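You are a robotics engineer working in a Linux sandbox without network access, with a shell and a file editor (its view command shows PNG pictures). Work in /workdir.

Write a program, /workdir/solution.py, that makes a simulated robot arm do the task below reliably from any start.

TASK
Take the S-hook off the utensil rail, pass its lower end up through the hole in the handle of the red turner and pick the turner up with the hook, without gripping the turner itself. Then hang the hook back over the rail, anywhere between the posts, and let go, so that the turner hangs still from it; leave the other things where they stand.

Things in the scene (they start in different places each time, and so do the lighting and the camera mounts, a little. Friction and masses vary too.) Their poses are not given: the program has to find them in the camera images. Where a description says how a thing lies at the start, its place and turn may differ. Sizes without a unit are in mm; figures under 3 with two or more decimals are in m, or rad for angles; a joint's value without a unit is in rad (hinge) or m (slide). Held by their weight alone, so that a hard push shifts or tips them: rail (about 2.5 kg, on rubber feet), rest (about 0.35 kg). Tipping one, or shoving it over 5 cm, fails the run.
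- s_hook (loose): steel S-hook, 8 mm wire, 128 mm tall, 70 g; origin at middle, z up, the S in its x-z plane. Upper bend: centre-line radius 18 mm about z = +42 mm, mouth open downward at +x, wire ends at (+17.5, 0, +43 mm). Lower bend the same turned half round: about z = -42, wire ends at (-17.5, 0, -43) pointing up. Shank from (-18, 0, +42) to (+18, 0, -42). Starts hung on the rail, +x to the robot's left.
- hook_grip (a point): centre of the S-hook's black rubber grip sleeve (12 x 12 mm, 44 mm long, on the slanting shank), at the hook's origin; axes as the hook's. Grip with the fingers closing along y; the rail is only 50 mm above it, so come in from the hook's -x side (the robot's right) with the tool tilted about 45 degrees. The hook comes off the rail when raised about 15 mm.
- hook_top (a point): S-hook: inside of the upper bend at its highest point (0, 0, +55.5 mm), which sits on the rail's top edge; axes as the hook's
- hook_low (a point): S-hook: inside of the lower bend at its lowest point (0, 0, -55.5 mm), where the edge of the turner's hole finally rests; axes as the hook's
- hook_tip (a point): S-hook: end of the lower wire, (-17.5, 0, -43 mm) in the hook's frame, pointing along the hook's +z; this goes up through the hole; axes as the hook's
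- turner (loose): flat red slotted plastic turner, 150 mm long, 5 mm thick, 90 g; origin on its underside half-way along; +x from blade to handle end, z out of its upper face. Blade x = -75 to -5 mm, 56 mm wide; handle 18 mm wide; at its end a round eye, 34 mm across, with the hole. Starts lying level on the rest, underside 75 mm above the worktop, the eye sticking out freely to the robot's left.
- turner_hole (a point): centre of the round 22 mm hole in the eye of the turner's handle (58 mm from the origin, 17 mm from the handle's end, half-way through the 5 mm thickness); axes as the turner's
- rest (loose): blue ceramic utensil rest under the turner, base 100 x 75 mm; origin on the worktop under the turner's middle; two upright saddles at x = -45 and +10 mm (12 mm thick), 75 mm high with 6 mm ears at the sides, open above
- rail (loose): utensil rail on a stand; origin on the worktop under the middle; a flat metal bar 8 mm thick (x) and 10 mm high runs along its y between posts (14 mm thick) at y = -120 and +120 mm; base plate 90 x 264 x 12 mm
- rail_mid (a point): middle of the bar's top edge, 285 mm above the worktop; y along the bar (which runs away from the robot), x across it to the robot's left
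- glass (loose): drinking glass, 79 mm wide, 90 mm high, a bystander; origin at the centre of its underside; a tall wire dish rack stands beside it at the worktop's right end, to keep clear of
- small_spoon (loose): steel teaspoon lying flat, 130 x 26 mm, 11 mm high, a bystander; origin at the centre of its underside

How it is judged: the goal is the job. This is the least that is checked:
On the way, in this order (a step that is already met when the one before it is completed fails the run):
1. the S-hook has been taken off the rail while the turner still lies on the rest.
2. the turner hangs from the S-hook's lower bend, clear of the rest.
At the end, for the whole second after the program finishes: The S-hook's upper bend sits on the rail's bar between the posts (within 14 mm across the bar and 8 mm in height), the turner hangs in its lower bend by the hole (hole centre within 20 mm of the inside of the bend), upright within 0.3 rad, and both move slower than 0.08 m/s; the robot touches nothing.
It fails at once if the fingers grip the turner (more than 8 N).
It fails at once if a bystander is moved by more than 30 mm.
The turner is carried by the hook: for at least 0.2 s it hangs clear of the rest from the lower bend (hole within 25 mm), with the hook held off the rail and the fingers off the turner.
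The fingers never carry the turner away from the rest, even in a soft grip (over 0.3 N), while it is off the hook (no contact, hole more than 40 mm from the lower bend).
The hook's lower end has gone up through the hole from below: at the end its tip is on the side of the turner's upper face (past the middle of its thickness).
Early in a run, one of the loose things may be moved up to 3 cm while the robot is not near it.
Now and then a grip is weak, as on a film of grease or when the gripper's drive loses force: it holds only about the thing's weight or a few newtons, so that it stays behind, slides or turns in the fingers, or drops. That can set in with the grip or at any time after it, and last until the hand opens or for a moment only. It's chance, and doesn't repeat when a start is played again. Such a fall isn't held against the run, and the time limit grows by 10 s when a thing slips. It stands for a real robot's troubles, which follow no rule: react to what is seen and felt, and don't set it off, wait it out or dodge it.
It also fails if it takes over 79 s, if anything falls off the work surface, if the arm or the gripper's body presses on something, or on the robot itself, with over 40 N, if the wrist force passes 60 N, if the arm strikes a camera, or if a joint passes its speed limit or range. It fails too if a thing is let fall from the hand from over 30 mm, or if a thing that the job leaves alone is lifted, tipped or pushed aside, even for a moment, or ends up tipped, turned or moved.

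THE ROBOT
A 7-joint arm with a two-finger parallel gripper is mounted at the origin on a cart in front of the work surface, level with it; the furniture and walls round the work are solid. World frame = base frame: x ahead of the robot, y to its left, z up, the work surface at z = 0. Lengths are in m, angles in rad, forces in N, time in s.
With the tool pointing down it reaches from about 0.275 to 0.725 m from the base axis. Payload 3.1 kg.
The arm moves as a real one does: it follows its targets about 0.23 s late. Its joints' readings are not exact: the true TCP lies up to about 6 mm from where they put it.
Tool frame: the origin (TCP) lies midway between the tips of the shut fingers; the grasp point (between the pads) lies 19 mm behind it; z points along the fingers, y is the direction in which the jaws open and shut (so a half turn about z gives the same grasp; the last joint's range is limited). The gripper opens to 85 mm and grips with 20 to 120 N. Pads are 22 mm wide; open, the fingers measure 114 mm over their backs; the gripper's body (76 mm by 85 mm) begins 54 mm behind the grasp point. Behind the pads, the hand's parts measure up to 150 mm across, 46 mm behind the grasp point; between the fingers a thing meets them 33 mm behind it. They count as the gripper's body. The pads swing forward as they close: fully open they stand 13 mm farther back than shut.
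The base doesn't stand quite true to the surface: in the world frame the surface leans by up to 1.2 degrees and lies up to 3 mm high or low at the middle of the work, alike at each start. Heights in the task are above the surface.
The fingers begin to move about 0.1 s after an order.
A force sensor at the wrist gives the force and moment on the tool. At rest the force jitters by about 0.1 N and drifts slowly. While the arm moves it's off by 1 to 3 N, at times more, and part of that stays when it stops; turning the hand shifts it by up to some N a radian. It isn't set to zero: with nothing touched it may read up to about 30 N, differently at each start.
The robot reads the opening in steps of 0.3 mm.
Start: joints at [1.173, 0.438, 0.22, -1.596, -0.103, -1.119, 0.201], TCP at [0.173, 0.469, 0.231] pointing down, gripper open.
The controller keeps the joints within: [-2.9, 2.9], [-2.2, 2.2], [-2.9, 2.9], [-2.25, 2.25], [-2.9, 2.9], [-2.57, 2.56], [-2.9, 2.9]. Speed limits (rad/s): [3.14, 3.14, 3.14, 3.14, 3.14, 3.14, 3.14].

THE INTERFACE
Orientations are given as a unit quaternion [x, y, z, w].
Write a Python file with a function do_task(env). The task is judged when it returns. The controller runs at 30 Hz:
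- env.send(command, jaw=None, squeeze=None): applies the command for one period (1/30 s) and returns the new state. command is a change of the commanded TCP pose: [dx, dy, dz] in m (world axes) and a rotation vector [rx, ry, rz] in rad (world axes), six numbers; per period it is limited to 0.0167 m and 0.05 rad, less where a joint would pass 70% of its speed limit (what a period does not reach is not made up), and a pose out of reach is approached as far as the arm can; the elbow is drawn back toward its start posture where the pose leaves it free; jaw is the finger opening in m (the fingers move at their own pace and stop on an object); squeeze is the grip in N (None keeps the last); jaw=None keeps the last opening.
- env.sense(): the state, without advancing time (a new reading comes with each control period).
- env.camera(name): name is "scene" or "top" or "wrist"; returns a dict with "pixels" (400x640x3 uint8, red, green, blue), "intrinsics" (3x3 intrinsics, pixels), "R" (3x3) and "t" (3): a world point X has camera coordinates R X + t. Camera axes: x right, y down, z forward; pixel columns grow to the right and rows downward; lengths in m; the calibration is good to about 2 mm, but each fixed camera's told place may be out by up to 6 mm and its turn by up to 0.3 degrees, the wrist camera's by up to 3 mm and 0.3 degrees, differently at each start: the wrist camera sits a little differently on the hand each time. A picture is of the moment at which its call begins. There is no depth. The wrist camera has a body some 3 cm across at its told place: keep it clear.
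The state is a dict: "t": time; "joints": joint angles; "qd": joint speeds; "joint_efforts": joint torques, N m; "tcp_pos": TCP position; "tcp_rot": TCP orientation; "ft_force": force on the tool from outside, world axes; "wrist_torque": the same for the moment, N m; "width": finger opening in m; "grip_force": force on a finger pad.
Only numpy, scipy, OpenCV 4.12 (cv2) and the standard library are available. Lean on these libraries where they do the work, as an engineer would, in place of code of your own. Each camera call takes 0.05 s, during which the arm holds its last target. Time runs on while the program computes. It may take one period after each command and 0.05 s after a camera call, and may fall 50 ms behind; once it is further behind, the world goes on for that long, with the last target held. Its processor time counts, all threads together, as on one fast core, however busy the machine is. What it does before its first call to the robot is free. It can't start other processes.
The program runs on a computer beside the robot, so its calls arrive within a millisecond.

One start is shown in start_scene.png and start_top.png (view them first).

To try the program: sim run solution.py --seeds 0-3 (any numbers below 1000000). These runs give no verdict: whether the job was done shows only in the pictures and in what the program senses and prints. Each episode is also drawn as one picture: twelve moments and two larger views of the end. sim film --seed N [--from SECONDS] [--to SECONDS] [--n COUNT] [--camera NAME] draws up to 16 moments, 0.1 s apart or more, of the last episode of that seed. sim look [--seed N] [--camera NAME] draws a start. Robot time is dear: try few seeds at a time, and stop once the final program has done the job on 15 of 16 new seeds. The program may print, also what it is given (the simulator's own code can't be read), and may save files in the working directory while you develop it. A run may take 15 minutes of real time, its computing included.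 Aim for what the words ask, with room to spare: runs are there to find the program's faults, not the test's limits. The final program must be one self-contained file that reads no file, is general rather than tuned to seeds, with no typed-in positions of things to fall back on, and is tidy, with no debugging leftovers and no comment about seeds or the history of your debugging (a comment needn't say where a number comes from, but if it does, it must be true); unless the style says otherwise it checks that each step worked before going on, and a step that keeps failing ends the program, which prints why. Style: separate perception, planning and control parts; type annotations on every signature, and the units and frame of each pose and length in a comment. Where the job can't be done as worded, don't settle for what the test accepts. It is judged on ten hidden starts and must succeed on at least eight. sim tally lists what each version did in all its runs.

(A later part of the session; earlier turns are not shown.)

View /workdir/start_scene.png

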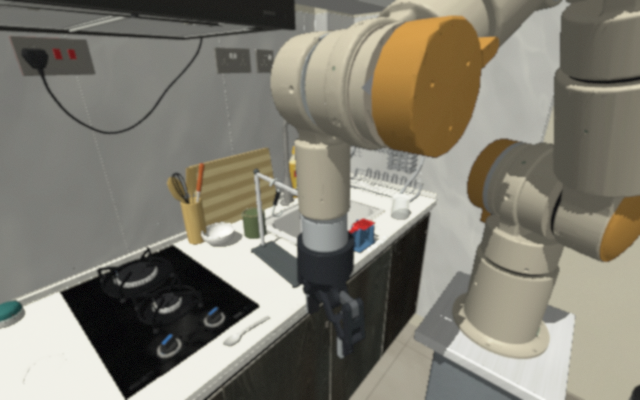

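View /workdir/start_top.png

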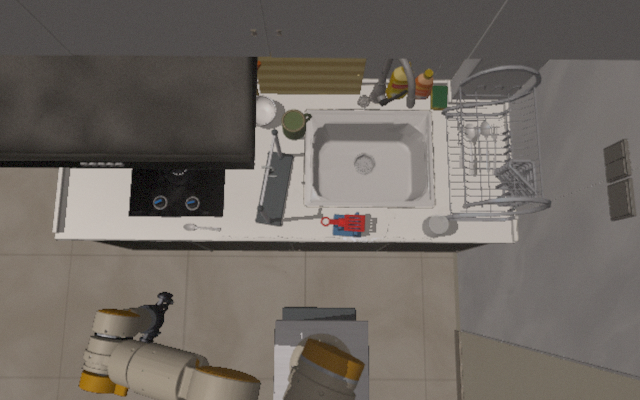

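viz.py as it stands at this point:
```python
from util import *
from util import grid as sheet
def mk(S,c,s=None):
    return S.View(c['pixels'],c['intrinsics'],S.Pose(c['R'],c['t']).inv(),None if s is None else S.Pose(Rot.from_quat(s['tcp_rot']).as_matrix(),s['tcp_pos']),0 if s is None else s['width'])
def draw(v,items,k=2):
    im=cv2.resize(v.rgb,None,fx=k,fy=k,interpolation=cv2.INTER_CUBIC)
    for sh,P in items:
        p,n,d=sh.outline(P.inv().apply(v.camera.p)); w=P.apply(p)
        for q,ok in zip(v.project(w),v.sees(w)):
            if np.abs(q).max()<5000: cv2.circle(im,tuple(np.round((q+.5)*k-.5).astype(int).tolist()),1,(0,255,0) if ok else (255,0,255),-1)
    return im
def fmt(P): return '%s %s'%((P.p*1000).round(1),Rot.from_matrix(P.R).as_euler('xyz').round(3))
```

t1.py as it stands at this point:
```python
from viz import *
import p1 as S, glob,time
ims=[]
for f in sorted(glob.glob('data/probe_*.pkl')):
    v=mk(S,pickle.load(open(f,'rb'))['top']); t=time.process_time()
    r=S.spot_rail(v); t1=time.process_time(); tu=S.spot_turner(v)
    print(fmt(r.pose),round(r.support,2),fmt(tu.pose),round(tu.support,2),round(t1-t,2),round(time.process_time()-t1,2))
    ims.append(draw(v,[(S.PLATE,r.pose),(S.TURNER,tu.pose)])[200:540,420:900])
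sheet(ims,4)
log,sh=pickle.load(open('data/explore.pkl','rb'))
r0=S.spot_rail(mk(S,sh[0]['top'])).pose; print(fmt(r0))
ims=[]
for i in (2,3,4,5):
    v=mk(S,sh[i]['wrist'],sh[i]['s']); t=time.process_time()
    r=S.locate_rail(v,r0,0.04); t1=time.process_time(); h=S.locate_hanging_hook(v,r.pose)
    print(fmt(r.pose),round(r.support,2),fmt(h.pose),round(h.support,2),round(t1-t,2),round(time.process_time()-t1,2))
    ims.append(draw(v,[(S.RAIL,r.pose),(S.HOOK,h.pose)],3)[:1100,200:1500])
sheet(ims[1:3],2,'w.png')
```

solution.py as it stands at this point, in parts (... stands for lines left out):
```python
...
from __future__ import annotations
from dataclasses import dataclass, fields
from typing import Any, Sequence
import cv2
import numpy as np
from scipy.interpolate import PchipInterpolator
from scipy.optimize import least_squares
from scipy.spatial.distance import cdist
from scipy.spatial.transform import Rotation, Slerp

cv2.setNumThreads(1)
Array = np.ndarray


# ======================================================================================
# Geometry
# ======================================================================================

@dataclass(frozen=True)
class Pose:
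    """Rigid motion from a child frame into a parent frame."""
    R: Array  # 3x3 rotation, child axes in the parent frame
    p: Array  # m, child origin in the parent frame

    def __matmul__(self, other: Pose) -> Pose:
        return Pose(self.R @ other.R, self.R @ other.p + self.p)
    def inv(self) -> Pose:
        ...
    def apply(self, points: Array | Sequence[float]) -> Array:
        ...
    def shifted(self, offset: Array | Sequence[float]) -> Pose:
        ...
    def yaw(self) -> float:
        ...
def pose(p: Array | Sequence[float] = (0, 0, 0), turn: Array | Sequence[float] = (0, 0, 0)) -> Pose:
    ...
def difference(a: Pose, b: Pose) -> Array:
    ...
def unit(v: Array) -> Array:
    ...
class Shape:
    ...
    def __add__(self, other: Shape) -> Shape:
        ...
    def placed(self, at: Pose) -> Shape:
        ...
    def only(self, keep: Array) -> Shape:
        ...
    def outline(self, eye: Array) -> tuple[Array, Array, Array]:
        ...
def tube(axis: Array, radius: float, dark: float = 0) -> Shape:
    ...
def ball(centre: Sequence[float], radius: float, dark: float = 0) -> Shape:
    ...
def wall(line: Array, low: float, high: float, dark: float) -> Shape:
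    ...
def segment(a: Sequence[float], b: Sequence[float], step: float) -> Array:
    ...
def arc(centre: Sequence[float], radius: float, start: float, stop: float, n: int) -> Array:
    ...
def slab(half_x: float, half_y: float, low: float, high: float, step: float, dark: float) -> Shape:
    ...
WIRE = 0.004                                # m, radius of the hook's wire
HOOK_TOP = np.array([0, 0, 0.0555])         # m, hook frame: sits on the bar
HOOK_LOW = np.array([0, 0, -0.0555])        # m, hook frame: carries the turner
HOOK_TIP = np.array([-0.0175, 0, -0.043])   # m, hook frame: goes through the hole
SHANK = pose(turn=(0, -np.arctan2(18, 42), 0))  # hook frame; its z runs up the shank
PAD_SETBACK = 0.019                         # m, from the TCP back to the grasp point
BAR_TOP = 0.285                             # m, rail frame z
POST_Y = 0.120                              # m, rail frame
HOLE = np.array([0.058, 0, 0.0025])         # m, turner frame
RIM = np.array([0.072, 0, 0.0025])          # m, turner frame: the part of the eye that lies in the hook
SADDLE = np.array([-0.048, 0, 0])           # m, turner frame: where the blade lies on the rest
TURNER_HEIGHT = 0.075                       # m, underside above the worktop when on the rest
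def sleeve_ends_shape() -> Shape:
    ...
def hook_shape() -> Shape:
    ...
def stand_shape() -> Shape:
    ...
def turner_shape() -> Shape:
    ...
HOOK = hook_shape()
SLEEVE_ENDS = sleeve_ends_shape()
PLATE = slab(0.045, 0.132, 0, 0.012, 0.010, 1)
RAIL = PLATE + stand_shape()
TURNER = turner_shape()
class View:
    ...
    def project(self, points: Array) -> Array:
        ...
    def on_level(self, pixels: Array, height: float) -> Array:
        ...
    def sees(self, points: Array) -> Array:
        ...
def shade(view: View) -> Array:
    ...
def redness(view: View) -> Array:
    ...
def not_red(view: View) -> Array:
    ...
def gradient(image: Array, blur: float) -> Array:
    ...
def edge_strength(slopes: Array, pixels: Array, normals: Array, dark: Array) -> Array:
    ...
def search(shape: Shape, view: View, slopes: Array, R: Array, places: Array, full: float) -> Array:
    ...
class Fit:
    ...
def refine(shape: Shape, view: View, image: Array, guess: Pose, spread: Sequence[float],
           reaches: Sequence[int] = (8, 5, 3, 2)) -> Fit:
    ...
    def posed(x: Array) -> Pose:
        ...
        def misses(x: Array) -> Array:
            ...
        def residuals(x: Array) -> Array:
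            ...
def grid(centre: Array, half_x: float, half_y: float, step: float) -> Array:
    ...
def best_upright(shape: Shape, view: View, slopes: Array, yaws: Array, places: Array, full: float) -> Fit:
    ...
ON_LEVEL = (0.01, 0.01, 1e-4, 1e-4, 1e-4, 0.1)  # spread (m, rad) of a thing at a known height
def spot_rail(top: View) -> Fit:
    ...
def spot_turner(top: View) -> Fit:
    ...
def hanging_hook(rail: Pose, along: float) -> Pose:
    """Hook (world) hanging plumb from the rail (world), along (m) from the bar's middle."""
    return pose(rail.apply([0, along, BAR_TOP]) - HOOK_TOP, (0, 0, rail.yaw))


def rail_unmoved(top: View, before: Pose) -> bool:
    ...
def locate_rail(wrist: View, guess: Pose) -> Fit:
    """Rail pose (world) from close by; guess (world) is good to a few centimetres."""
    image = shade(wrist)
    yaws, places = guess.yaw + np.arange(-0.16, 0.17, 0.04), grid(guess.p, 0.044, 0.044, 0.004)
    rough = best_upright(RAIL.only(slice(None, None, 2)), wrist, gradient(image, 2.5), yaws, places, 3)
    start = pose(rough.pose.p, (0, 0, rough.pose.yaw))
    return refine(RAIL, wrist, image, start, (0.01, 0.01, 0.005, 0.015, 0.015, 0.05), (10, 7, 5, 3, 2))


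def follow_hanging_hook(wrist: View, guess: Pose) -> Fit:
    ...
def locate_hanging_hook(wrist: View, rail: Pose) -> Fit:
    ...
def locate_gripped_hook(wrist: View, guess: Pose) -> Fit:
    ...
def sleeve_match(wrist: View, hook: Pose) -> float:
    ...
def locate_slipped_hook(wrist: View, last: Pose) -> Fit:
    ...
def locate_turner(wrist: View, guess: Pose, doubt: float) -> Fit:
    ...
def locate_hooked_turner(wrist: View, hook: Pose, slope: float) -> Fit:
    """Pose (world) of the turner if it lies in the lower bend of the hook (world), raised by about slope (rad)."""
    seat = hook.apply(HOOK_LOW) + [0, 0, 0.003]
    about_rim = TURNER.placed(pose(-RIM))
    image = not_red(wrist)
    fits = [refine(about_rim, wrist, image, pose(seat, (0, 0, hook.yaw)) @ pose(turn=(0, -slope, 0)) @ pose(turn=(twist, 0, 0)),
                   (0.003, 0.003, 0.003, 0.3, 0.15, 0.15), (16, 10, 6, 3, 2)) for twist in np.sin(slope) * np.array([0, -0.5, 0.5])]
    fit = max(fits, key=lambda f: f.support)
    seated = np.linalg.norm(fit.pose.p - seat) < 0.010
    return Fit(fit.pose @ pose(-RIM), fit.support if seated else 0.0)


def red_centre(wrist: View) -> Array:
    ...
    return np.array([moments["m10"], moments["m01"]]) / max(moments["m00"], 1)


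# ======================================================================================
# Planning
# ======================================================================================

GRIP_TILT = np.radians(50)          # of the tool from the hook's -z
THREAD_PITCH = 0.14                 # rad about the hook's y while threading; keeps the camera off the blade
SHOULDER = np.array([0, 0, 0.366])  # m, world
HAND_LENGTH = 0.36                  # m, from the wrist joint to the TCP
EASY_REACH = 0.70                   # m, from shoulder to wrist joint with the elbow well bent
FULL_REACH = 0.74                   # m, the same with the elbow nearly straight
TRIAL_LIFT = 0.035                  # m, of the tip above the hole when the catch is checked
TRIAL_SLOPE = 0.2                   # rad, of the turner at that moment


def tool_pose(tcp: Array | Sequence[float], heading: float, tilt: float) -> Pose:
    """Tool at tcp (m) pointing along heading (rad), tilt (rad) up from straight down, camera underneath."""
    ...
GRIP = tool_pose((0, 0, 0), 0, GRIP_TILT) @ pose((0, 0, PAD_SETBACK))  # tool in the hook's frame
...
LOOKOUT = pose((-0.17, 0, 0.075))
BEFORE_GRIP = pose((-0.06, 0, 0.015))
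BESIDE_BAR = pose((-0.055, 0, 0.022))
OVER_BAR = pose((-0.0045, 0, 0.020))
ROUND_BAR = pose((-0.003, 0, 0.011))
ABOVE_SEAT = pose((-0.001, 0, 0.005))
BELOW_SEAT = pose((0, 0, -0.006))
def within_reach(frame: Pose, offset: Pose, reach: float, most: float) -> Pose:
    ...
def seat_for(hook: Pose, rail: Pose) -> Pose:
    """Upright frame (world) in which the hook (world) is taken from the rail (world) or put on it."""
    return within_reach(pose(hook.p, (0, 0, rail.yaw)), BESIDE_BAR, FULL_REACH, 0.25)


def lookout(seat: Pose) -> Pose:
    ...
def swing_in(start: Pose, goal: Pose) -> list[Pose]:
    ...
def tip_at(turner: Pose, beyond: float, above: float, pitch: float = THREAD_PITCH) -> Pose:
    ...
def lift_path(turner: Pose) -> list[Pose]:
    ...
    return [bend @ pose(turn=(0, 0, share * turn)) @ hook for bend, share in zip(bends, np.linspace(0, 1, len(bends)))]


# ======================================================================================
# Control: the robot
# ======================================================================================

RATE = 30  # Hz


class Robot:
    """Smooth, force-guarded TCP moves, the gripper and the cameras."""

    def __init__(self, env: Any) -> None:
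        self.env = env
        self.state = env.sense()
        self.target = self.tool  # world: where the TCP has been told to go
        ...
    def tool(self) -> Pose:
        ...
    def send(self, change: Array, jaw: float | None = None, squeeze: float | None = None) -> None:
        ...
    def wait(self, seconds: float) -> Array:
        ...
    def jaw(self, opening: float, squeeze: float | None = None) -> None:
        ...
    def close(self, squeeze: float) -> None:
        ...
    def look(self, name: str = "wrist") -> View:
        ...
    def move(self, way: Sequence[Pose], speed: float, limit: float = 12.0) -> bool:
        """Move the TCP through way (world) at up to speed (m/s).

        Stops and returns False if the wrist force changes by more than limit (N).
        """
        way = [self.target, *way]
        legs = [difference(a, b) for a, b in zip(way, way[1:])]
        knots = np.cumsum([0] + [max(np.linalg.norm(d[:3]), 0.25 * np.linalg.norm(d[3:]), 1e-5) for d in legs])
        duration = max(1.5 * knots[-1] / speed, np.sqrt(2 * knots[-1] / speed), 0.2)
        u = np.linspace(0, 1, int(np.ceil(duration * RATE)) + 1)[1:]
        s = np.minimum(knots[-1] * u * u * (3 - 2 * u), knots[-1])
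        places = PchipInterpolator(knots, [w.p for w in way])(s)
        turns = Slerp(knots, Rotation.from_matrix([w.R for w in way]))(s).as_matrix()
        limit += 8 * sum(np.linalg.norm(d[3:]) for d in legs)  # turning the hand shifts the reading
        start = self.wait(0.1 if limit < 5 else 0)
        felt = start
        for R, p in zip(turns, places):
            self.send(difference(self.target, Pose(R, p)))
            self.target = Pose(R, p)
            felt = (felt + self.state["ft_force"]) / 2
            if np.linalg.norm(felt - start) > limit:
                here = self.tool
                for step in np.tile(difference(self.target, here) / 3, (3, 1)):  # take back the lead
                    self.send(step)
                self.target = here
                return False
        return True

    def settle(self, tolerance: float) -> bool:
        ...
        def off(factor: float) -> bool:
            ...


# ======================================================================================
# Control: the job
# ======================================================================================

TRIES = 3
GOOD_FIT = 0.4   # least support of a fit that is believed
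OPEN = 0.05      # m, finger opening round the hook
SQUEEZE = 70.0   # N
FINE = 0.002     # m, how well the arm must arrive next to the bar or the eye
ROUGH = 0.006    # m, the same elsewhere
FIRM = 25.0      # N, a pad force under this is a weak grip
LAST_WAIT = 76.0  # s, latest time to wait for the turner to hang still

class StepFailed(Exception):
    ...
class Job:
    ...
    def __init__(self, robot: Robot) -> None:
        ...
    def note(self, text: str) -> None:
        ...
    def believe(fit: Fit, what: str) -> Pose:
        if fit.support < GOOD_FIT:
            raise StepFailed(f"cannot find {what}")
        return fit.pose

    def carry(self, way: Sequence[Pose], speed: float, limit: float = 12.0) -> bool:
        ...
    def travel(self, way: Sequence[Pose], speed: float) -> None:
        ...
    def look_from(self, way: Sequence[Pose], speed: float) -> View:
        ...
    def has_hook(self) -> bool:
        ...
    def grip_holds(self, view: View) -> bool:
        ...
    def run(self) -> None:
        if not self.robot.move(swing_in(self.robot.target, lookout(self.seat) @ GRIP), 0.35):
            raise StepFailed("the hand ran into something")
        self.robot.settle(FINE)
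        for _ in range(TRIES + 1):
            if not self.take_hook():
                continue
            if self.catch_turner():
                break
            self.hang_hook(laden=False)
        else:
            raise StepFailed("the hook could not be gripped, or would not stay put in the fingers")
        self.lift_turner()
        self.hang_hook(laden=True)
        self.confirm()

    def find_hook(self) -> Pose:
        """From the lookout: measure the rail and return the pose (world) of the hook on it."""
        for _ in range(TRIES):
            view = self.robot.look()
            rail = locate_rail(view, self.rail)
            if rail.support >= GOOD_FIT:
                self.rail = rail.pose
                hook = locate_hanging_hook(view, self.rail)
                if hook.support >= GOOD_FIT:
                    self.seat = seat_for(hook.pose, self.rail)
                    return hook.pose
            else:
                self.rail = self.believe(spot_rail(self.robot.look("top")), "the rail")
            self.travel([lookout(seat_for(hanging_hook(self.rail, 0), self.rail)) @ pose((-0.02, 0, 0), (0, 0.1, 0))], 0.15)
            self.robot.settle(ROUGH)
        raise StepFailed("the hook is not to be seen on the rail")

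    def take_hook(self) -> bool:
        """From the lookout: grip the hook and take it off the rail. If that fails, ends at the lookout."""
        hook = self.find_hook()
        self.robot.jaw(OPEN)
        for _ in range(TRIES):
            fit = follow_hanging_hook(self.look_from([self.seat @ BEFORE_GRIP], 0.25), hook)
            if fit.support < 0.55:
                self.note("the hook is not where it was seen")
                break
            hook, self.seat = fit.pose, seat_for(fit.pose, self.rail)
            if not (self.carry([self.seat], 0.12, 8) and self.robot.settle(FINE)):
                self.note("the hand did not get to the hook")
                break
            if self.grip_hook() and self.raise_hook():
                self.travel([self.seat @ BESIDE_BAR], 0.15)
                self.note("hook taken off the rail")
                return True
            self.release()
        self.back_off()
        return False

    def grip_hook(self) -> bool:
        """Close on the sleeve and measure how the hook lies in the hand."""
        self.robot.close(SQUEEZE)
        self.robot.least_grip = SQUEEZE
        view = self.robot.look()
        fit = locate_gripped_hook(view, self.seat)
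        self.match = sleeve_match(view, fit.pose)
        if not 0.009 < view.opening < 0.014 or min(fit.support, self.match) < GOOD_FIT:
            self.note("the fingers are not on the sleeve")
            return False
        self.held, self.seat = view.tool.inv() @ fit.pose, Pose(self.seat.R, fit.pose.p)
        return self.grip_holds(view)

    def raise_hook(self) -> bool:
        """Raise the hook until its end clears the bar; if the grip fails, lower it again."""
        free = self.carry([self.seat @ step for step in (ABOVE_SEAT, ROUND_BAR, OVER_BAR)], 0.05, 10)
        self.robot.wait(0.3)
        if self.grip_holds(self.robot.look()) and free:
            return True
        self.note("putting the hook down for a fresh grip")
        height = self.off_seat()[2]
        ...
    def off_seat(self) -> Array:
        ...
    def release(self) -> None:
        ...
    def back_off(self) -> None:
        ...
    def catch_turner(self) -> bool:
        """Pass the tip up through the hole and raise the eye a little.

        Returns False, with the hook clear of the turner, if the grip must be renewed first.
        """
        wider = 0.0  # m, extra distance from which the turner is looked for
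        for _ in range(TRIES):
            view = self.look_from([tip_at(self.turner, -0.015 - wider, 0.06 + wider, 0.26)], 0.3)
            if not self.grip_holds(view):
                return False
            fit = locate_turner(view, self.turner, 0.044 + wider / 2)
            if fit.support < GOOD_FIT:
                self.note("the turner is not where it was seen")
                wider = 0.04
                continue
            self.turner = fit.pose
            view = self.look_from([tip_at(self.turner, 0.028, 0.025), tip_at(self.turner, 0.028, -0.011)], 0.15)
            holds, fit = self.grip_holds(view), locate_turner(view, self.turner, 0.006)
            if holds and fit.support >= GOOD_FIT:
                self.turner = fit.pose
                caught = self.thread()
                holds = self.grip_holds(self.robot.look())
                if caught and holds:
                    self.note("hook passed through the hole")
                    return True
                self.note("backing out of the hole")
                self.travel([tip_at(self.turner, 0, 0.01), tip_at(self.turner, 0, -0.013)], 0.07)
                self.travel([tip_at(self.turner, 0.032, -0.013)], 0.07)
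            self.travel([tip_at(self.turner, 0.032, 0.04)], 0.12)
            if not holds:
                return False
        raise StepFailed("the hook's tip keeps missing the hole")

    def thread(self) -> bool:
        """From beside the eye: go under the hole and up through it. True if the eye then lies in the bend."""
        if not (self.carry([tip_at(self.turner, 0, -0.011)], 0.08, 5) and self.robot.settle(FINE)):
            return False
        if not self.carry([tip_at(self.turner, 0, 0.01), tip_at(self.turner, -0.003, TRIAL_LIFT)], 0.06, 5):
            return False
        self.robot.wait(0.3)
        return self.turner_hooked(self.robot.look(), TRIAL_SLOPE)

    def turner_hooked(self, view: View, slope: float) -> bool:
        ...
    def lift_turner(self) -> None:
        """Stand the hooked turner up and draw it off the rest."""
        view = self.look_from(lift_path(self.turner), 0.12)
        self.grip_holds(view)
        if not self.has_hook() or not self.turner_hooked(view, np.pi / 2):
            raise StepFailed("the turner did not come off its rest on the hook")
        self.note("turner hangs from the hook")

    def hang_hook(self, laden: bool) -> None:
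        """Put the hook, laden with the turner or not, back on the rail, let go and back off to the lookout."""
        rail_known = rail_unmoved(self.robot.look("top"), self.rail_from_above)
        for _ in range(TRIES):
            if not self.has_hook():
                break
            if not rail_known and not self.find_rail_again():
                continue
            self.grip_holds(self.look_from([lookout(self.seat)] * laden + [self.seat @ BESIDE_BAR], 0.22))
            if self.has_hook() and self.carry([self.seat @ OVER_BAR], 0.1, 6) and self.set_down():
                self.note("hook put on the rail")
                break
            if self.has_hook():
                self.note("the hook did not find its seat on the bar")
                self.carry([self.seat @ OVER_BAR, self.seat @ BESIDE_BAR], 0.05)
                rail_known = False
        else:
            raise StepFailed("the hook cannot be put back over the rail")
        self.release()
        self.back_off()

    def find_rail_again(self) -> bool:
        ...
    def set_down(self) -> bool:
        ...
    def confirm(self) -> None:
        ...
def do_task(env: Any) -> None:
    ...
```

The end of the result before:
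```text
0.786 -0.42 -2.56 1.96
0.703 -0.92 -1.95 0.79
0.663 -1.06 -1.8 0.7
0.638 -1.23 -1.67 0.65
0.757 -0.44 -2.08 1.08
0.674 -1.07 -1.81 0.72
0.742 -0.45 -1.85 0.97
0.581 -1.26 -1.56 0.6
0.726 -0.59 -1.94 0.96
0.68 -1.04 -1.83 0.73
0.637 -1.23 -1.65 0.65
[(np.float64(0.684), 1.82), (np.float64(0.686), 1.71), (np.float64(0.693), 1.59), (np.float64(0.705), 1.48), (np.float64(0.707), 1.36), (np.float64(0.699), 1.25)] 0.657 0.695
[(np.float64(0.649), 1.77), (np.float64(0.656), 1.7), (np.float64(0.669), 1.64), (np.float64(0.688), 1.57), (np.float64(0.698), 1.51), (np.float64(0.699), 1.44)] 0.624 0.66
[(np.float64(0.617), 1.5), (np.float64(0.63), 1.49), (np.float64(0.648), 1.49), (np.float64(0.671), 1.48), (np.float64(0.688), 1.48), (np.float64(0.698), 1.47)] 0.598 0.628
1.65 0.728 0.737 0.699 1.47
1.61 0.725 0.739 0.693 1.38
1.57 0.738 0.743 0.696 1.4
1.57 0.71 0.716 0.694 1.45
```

```bash
cd /workdir; sed -i 's/^FULL_REACH = 0.74 /FULL_REACH = 0.725/' p2.py; cat p1.py p2.py > solution.py; cat solution.py rec.py > dbg.py
(cat dbg.py inj.py; echo "_before('raise_hook',_slide(24,0.0135)); _before('hang_hook',_slide(2,0.0128))") > injA.py
(cat dbg.py inj.py; echo "_before('thread',_miss); _before('hang_hook',_slide(2,0.0122))") > injB.py
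cat >> inj.py <<'E'
def _moved(j):
    j.rail=j.rail.shifted((0.02,-0.025,0))@pose(turn=(0,0,.08)); j.rail_from_above=j.rail; j.turner=j.turner.shifted((0.01,0.032,0)); j.seat=seat_for(hanging_hook(j.rail,0),j.rail)
E
(cat dbg.py inj.py; echo "_before('run',_moved); _before('raise_hook',_weak)") > injC.py
sim run injA.py --seeds 15 > a.log & sim run injB.py --seeds 16 > b.log & sim run injC.py --seeds 17 >c.log; wait; cat a.log b.log c.log
```

```text
seed 15: ran (41.28 s, 0.49 s of it while the program computed)
  peaks (forces smoothed over 0.04 s; joint_speed as a share of its limit): {'wrist_N': 8.1, 'joint_speed': 0.31}
  printed:
       INJECT before raise_hook
     10.0 s  the hook has moved 15 mm in the fingers
     10.0 s  putting the hook down for a fresh grip
     16.8 s  hook taken off the rail
     23.0 s  hook passed through the hole
     25.8 s  turner hangs from the hook
       INJECT before hang_hook
     28.9 s  the hook has moved 16 mm in the fingers
     32.6 s  hook put on the rail
     39.8 s  done: the turner hangs still from the hook on the rail
    KEY 1825297879 spra:0.89 sptu:0.95 lora:0.86 fohaho:0.77 fohaho:0.80 logrho:0.73 0.95 0.95 0.02 loslho:0.76 0.94 fohaho:0.79 logrho:0.65 0.95 0.95 0.95 0.83 lotu:0.71 0.86 lotu:0.78 lohotu:0.75 0.90 0.91 lohotu:0.62 1.00 0.01 loslho:0.73 0.94 0.93 lora:0.80 fohaho:0.77 lohotu:0.91
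seed 15 drawn, picture: /workdir/pics/film_31_15.png
1 run
seed 16: ran (45.71 s, 0.57 s of it while the program computed)
  peaks (forces smoothed over 0.04 s; joint_speed as a share of its limit): {'wrist_N': 9.06, 'joint_speed': 0.32}
  printed:
     12.1 s  hook taken off the rail
       INJECT before thread
     20.1 s  backing out of the hole
     28.8 s  hook passed through the hole
     31.7 s  turner hangs from the hook
       INJECT before hang_hook
     35.5 s  the hook has moved 8 mm in the fingers
     39.4 s  hook put on the rail
     44.3 s  done: the turner hangs still from the hook on the rail
    KEY 3082539038 spra:0.79 sptu:0.95 lora:0.75 fohaho:0.79 fohaho:0.77 logrho:0.71 0.92 0.92 0.93 0.81 lotu:0.74 0.83 lotu:0.81 lohotu:0.02 0.82 0.80 lotu:0.86 0.85 lotu:0.76 lohotu:0.69 0.84 0.90 lohotu:0.61 1.00 0.03 loslho:0.74 0.90 0.90 lora:0.75 fohaho:0.77 lohotu:0.87
seed 16 drawn, picture: /workdir/pics/film_33_16.png
1 run
seed 17: ran (58.44 s, 0.41 s of it while the program computed)
  peaks (forces smoothed over 0.04 s; joint_speed as a share of its limit): {'wrist_N': 9.36, 'joint_speed': 0.32}
  printed:
       INJECT before run
       INJECT before raise_hook
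     10.0 s  the grip has lost its force
     10.0 s  putting the hook down for a fresh grip
     17.5 s  hook taken off the rail
     23.7 s  hook passed through the hole
     26.5 s  turner hangs from the hook
     34.4 s  hook put on the rail
     57.0 s  done: the turner hangs still from the hook on the rail
    KEY 2112118447 spra:0.83 sptu:0.98 lora:0.75 fohaho:0.75 fohaho:0.77 logrho:0.75 0.99 0.99 0.98 fohaho:0.74 logrho:0.69 0.98 0.98 0.99 0.96 lotu:0.64 0.97 lotu:0.69 lohotu:0.61 0.97 0.98 lohotu:0.55 0.00 0.99 lora:0.74 0.98 0.99 lora:0.79 fohaho:0.74 lohotu:0.88
seed 17 drawn, picture: /workdir/pics/film_32_17.png
1 run
```

```bash
cd /workdir; python3 - <<'E'
from viz import *
import solution as S
log,sh,li=pickle.load(open('data/r2_2112118447.pkl','rb'))
print([S.red_centre(mk(S,c,s)).round(1).tolist() for n,s,c in sh if n=='wrist' and s['t']>36][:16])
s=open('p1.py').read()
a='''    """Hook (world) hanging plumb from the rail (world), along (m) from the bar's middle."""
    return pose(rail.apply([0, along, BAR_TOP]) - HOOK_TOP, (0, 0, rail.yaw))'''
assert a in s
s=s.replace(a,'''    """Hook (world) hanging from the rail (world), along (m) from the bar's middle."""
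    return rail @ pose(np.array([0, along, BAR_TOP]) - HOOK_TOP)''')
open('p1.py','w').write(s)
s=open('p2.py').read()
a='''    """Upright frame (world) in which the hook (world) is taken from the rail (world) or put on it."""
    return within_reach(pose(hook.p, (0, 0, rail.yaw)),'''
assert a in s
s=s.replace(a,'''    """Frame (world) in which the hook (world) is taken from the rail (world) or put on it.

    It leans as the rail does, for the posts stand plumb and the robot's base does not.
    """
    return within_reach(Pose(rail.R, hook.p),''')
s=s.replace('''    start = pose(rough.pose.p, (0, 0, rough.pose.yaw))
    return refine(RAIL, wrist, image, start,''','''    return refine(RAIL, wrist, image, rough.pose,''')
open('p2.py','w').write(s)
E
cat p1.py p2.py > solution.py; cat solution.py rec.py > dbg.py; sim run dbg.py --seeds 17-20 | grep -v drawn; awk 'length>120' solution.py
```

```text
[[294.0, 93.2], [298.9, 93.8], [307.4, 98.6], [313.9, 102.9], [314.0, 103.3], [308.4, 99.7], [300.4, 94.5], [295.5, 93.7], [297.4, 96.6], [304.5, 101.3], [312.0, 103.2], [314.9, 101.5], [311.7, 96.5], [304.1, 93.5], [297.7, 95.0], [296.6, 99.5]]
seed 17: ran (37.09 s, 0.51 s of it while the program computed)
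  peaks (forces smoothed over 0.04 s; joint_speed as a share of its limit): {'wrist_N': 10.08, 'joint_speed': 0.32}
  printed:
     10.9 s  hook taken off the rail
     17.4 s  hook passed through the hole
     20.2 s  turner hangs from the hook
     27.4 s  hook put on the rail
     35.7 s  done: the turner hangs still from the hook on the rail
    KEY 2112118447 spra:0.83 sptu:0.98 lora:0.80 fohaho:0.80 fohaho:0.79 logrho:0.64 0.99 0.99 0.98 0.96 lotu:0.56 0.97 lotu:0.70 lohotu:0.62 0.97 0.98 lohotu:0.59 1.00 0.98 0.98 lora:0.75 fohaho:0.76 lohotu:0.85
seed 18: ran (34.93 s, 0.57 s of it while the program computed)
  peaks (forces smoothed over 0.04 s; joint_speed as a share of its limit): {'wrist_N': 9.66, 'joint_speed': 0.31}
  printed:
     11.1 s  hook taken off the rail
     17.3 s  hook passed through the hole
     20.1 s  turner hangs from the hook
     26.9 s  hook put on the rail
     33.5 s  done: the turner hangs still from the hook on the rail
    KEY 1731938865 spra:0.81 sptu:0.98 lora:0.76 fohaho:0.75 fohaho:0.80 logrho:0.72 0.98 0.98 0.98 0.94 lotu:0.56 0.96 lotu:0.59 lohotu:0.60 0.96 0.97 lohotu:0.48 1.00 0.98 0.98 lora:0.76 fohaho:0.77 lohotu:0.81
seed 19: ran (30.9 s, 0.55 s of it while the program computed)
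  peaks (forces smoothed over 0.04 s; joint_speed as a share of its limit): {'wrist_N': 11.35, 'joint_speed': 0.31}
  printed:
     11.0 s  hook taken off the rail
     17.1 s  hook passed through the hole
     20.0 s  turner hangs from the hook
     26.6 s  hook put on the rail
     29.5 s  done: the turner hangs still from the hook on the rail
    KEY 3226433742 spra:0.83 sptu:0.98 lora:0.78 fohaho:0.74 fohaho:0.77 logrho:0.77 0.99 0.99 0.99 0.97 lotu:0.57 0.98 lotu:0.68 lohotu:0.71 0.98 0.98 lohotu:0.58 1.00 0.99 0.99 lora:0.78 fohaho:0.76 lohotu:0.89
seed 20: ran (45.52 s, 0.47 s of it while the program computed)
  peaks (forces smoothed over 0.04 s; joint_speed as a share of its limit): {'wrist_N': 8.82, 'joint_speed': 0.32}
  printed:
     12.2 s  hook taken off the rail
     20.0 s  hook passed through the hole
     22.8 s  turner hangs from the hook
     30.2 s  hook put on the rail
     44.1 s  done: the turner hangs still from the hook on the rail
    KEY 909746659 spra:0.56 sptu:0.98 lora:0.74 fohaho:0.79 fohaho:0.72 logrho:0.73 0.97 0.97 0.97 0.95 lotu:0.76 0.94 lotu:0.83 lohotu:0.76 0.94 0.96 lohotu:0.64 1.00 0.97 0.97 lora:0.79 fohaho:0.81 lohotu:0.92
4 run
    fits = [refine(about_rim, wrist, image, pose(seat, (0, 0, hook.yaw)) @ pose(turn=(0, -slope, 0)) @ pose(turn=(twist, 0, 0)),
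                   (0.003, 0.003, 0.003, 0.3, 0.15, 0.15), (16, 10, 6, 3, 2)) for twist in np.sin(slope) * np.array([0, -0.5, 0.5])]
    stages = ((0.4, 0.114), (0.7, 0.115), (1.0, 0.118), (1.3, 0.125), (1.48, 0.14), (1.52, 0.172))  # rad, m from the saddle
            self.travel([lookout(seat_for(hanging_hook(self.rail, 0), self.rail)) @ pose((-0.02, 0, 0), (0, 0.1, 0))], 0.15)
```

```bash
cd /workdir; python3 - <<'E'
s=open('p2.py').read()
def rep(a,b):
    global s
    assert s.count(a)==1,a
    s=s.replace(a,b)
def between(a,b,new):
    global s
    i=s.index(a); j=s.index(b,i); s=s[:i]+new+s[j:]
between("        way = [self.target, *way]","        start = self.wait",'''        limit += 8 * np.linalg.norm(difference(self.target, way[-1])[3:])  # turning the hand shifts the reading
''')
between("        start = self.wait","            felt = (felt",'''        start = felt = self.wait(0.1 if limit < 5 else 0)
        for step in trajectory([self.target, *way], speed):
            self.send(difference(self.target, step))
            self.target = step
''')
rep("for step in np.tile(difference(self.target, here) / 3, (3, 1)):  # take back the lead\n                    self.send(step)","for part in np.tile(difference(self.target, here) / 3, (3, 1)):  # take back the target's lead\n                    self.send(part)")
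rep('''RATE = 30  # Hz


''','')
rep('''# ======================================================================================
# Control: the robot
# ======================================================================================

''','''def trajectory(way: Sequence[Pose], speed: float) -> list[Pose]:
    """One pose (world) per control period along way (world), at up to speed (m/s; 1 rad counts as 0.25 m).

    Speeding up and slowing down each take one swing of the hanging turner, which leaves it still.
    """
    legs = [difference(a, b) for a, b in zip(way, way[1:])]
    knots = np.cumsum([0] + [max(np.linalg.norm(d[:3]), 0.25 * np.linalg.norm(d[3:]), 1e-5) for d in legs])
    pace = np.convolve(np.ones(int(np.ceil(knots[-1] / speed * RATE))), np.ones(round(SWING_PERIOD * RATE)))
    done = np.minimum(knots[-1] * np.cumsum(pace) / pace.sum(), knots[-1])
    places = PchipInterpolator(knots, [w.p for w in way])(done)
    turns = Slerp(knots, Rotation.from_matrix([w.R for w in way]))(done).as_matrix()
    return [Pose(R, p) for R, p in zip(turns, places)]


# ======================================================================================
# Control: the robot
# ======================================================================================

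''')
rep('''GRIP_TILT = ''','''RATE = 30                           # Hz, of the controller
SWING_PERIOD = 0.65                 # s, of the turner on the held hook
GRIP_TILT = ''')
rep("@ GRIP), 0.35)","@ GRIP), 0.3)")
between('''    fits = [refine(about_rim''','''    fit = max(fits''','''    raised = pose(seat, (0, 0, hook.yaw)) @ pose(turn=(0, -slope, 0))
    fits = [refine(about_rim, wrist, image, raised @ pose(turn=(twist, 0, 0)),
                   (0.003, 0.003, 0.003, 0.3, 0.15, 0.15), (16, 10, 6, 3, 2))
            for twist in np.sin(slope) * np.array([0, -0.5, 0.5])]
''')
rep('''    stages = ((0.4, 0.114), (0.7, 0.115), (1.0, 0.118), (1.3, 0.125), (1.48, 0.14), (1.52, 0.172))  # rad, m from the saddle
''','''    # slope (rad) and length (m) of the line from the saddle to the hook's lower bend
    stages = ((0.4, 0.114), (0.7, 0.115), (1.0, 0.118), (1.3, 0.125), (1.48, 0.14), (1.52, 0.172))
''')
rep('''            self.travel([lookout(seat_for(hanging_hook(self.rail, 0), self.rail)) @ pose((-0.02, 0, 0), (0, 0.1, 0))], 0.15)
''','''            middle = seat_for(hanging_hook(self.rail, 0), self.rail)
            self.travel([lookout(middle) @ pose((-0.02, 0, 0), (0, 0.1 + 0.1 * attempt, 0))], 0.15)
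''')
rep('''        for _ in range(TRIES):
            view = self.robot.look()
            rail = locate_rail''','''        for attempt in range(TRIES):
            view = self.robot.look()
            rail = locate_rail''')
between('''        return self.turner_hooked(self.robot.look(), TRIAL''','''    def hang_hook''','''        view = self.robot.look()
        return locate_hooked_turner(view, view.tool @ self.held, TRIAL_SLOPE).support >= GOOD_FIT

    def lift_turner(self) -> None:
        """Stand the hooked turner up and draw it off the rest."""
        view = self.look_from(lift_path(self.turner), 0.11)
        for _ in range(TRIES):
            self.grip_holds(view)
            if not self.has_hook():
                raise StepFailed("the hook was dropped while it lifted the turner")
            if locate_hooked_turner(view, view.tool @ self.held, np.pi / 2).support >= FAIR_FIT:
                self.note("turner hangs from the hook")
                return
            self.robot.wait(0.4)
            view = self.robot.look()
        raise StepFailed("the turner did not come off its rest on the hook")

''')
rep('''GOOD_FIT = 0.4   # least support of a fit that is believed
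''','''GOOD_FIT = 0.4   # least support of a fit that the hand is steered by
FAIR_FIT = 0.3   # least support of a fit that only has to show that the thing is there
''')
rep('''        if fit.support < GOOD_FIT:
            raise StepFailed(f"cannot''','''        if fit.support < FAIR_FIT:
            raise StepFailed(f"cannot''')
open('p2.py','w').write(s)
E
cat p1.py p2.py > solution.py; cat solution.py rec.py > dbg.py
seq 100 139 | xargs -P4 -I{} sim look --seed {} --camera top >/dev/null
cat > t6.py <<'E'
from viz import *
import solution as S, glob
c=pickle.load(open(sorted(glob.glob('data/probe_*'))[0],'rb'))['top']; ims=[]
for i in range(100,140):
    v=mk(S,dict(c,pixels=cv2.imread('pics/look_%d.png'%i)[...,::-1].copy()))
    r=S.spot_rail(v); t=S.spot_turner(v)
    im=draw(v,[(S.PLATE,r.pose),(S.TURNER,t.pose)])[220:540,420:900].copy()
    cv2.putText(im,'%d %.2f %.2f'%(i,r.support,t.support),(5,30),0,1,(255,255,0),2); ims.append(im)
sheet(ims,8,s=.52)
E
python3 t6.py
```

View /workdir/v.png

```text
[ WARN:0@0.641] global loadsave.cpp:275 findDecoder imread_('pics/look_100.png'): can't open/read file: check file path/integrity
Traceback (most recent call last):
  File "/workdir/t6.py", line 5, in <module>
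    v=mk(S,dict(c,pixels=cv2.imread('pics/look_%d.png'%i)[...,::-1].copy()))
                         ~~~~~~~~~~~~~~~~~~~~~~~~~~~~~~~~^^^^^^^^^^
TypeError: 'NoneType' object is not subscriptable
```

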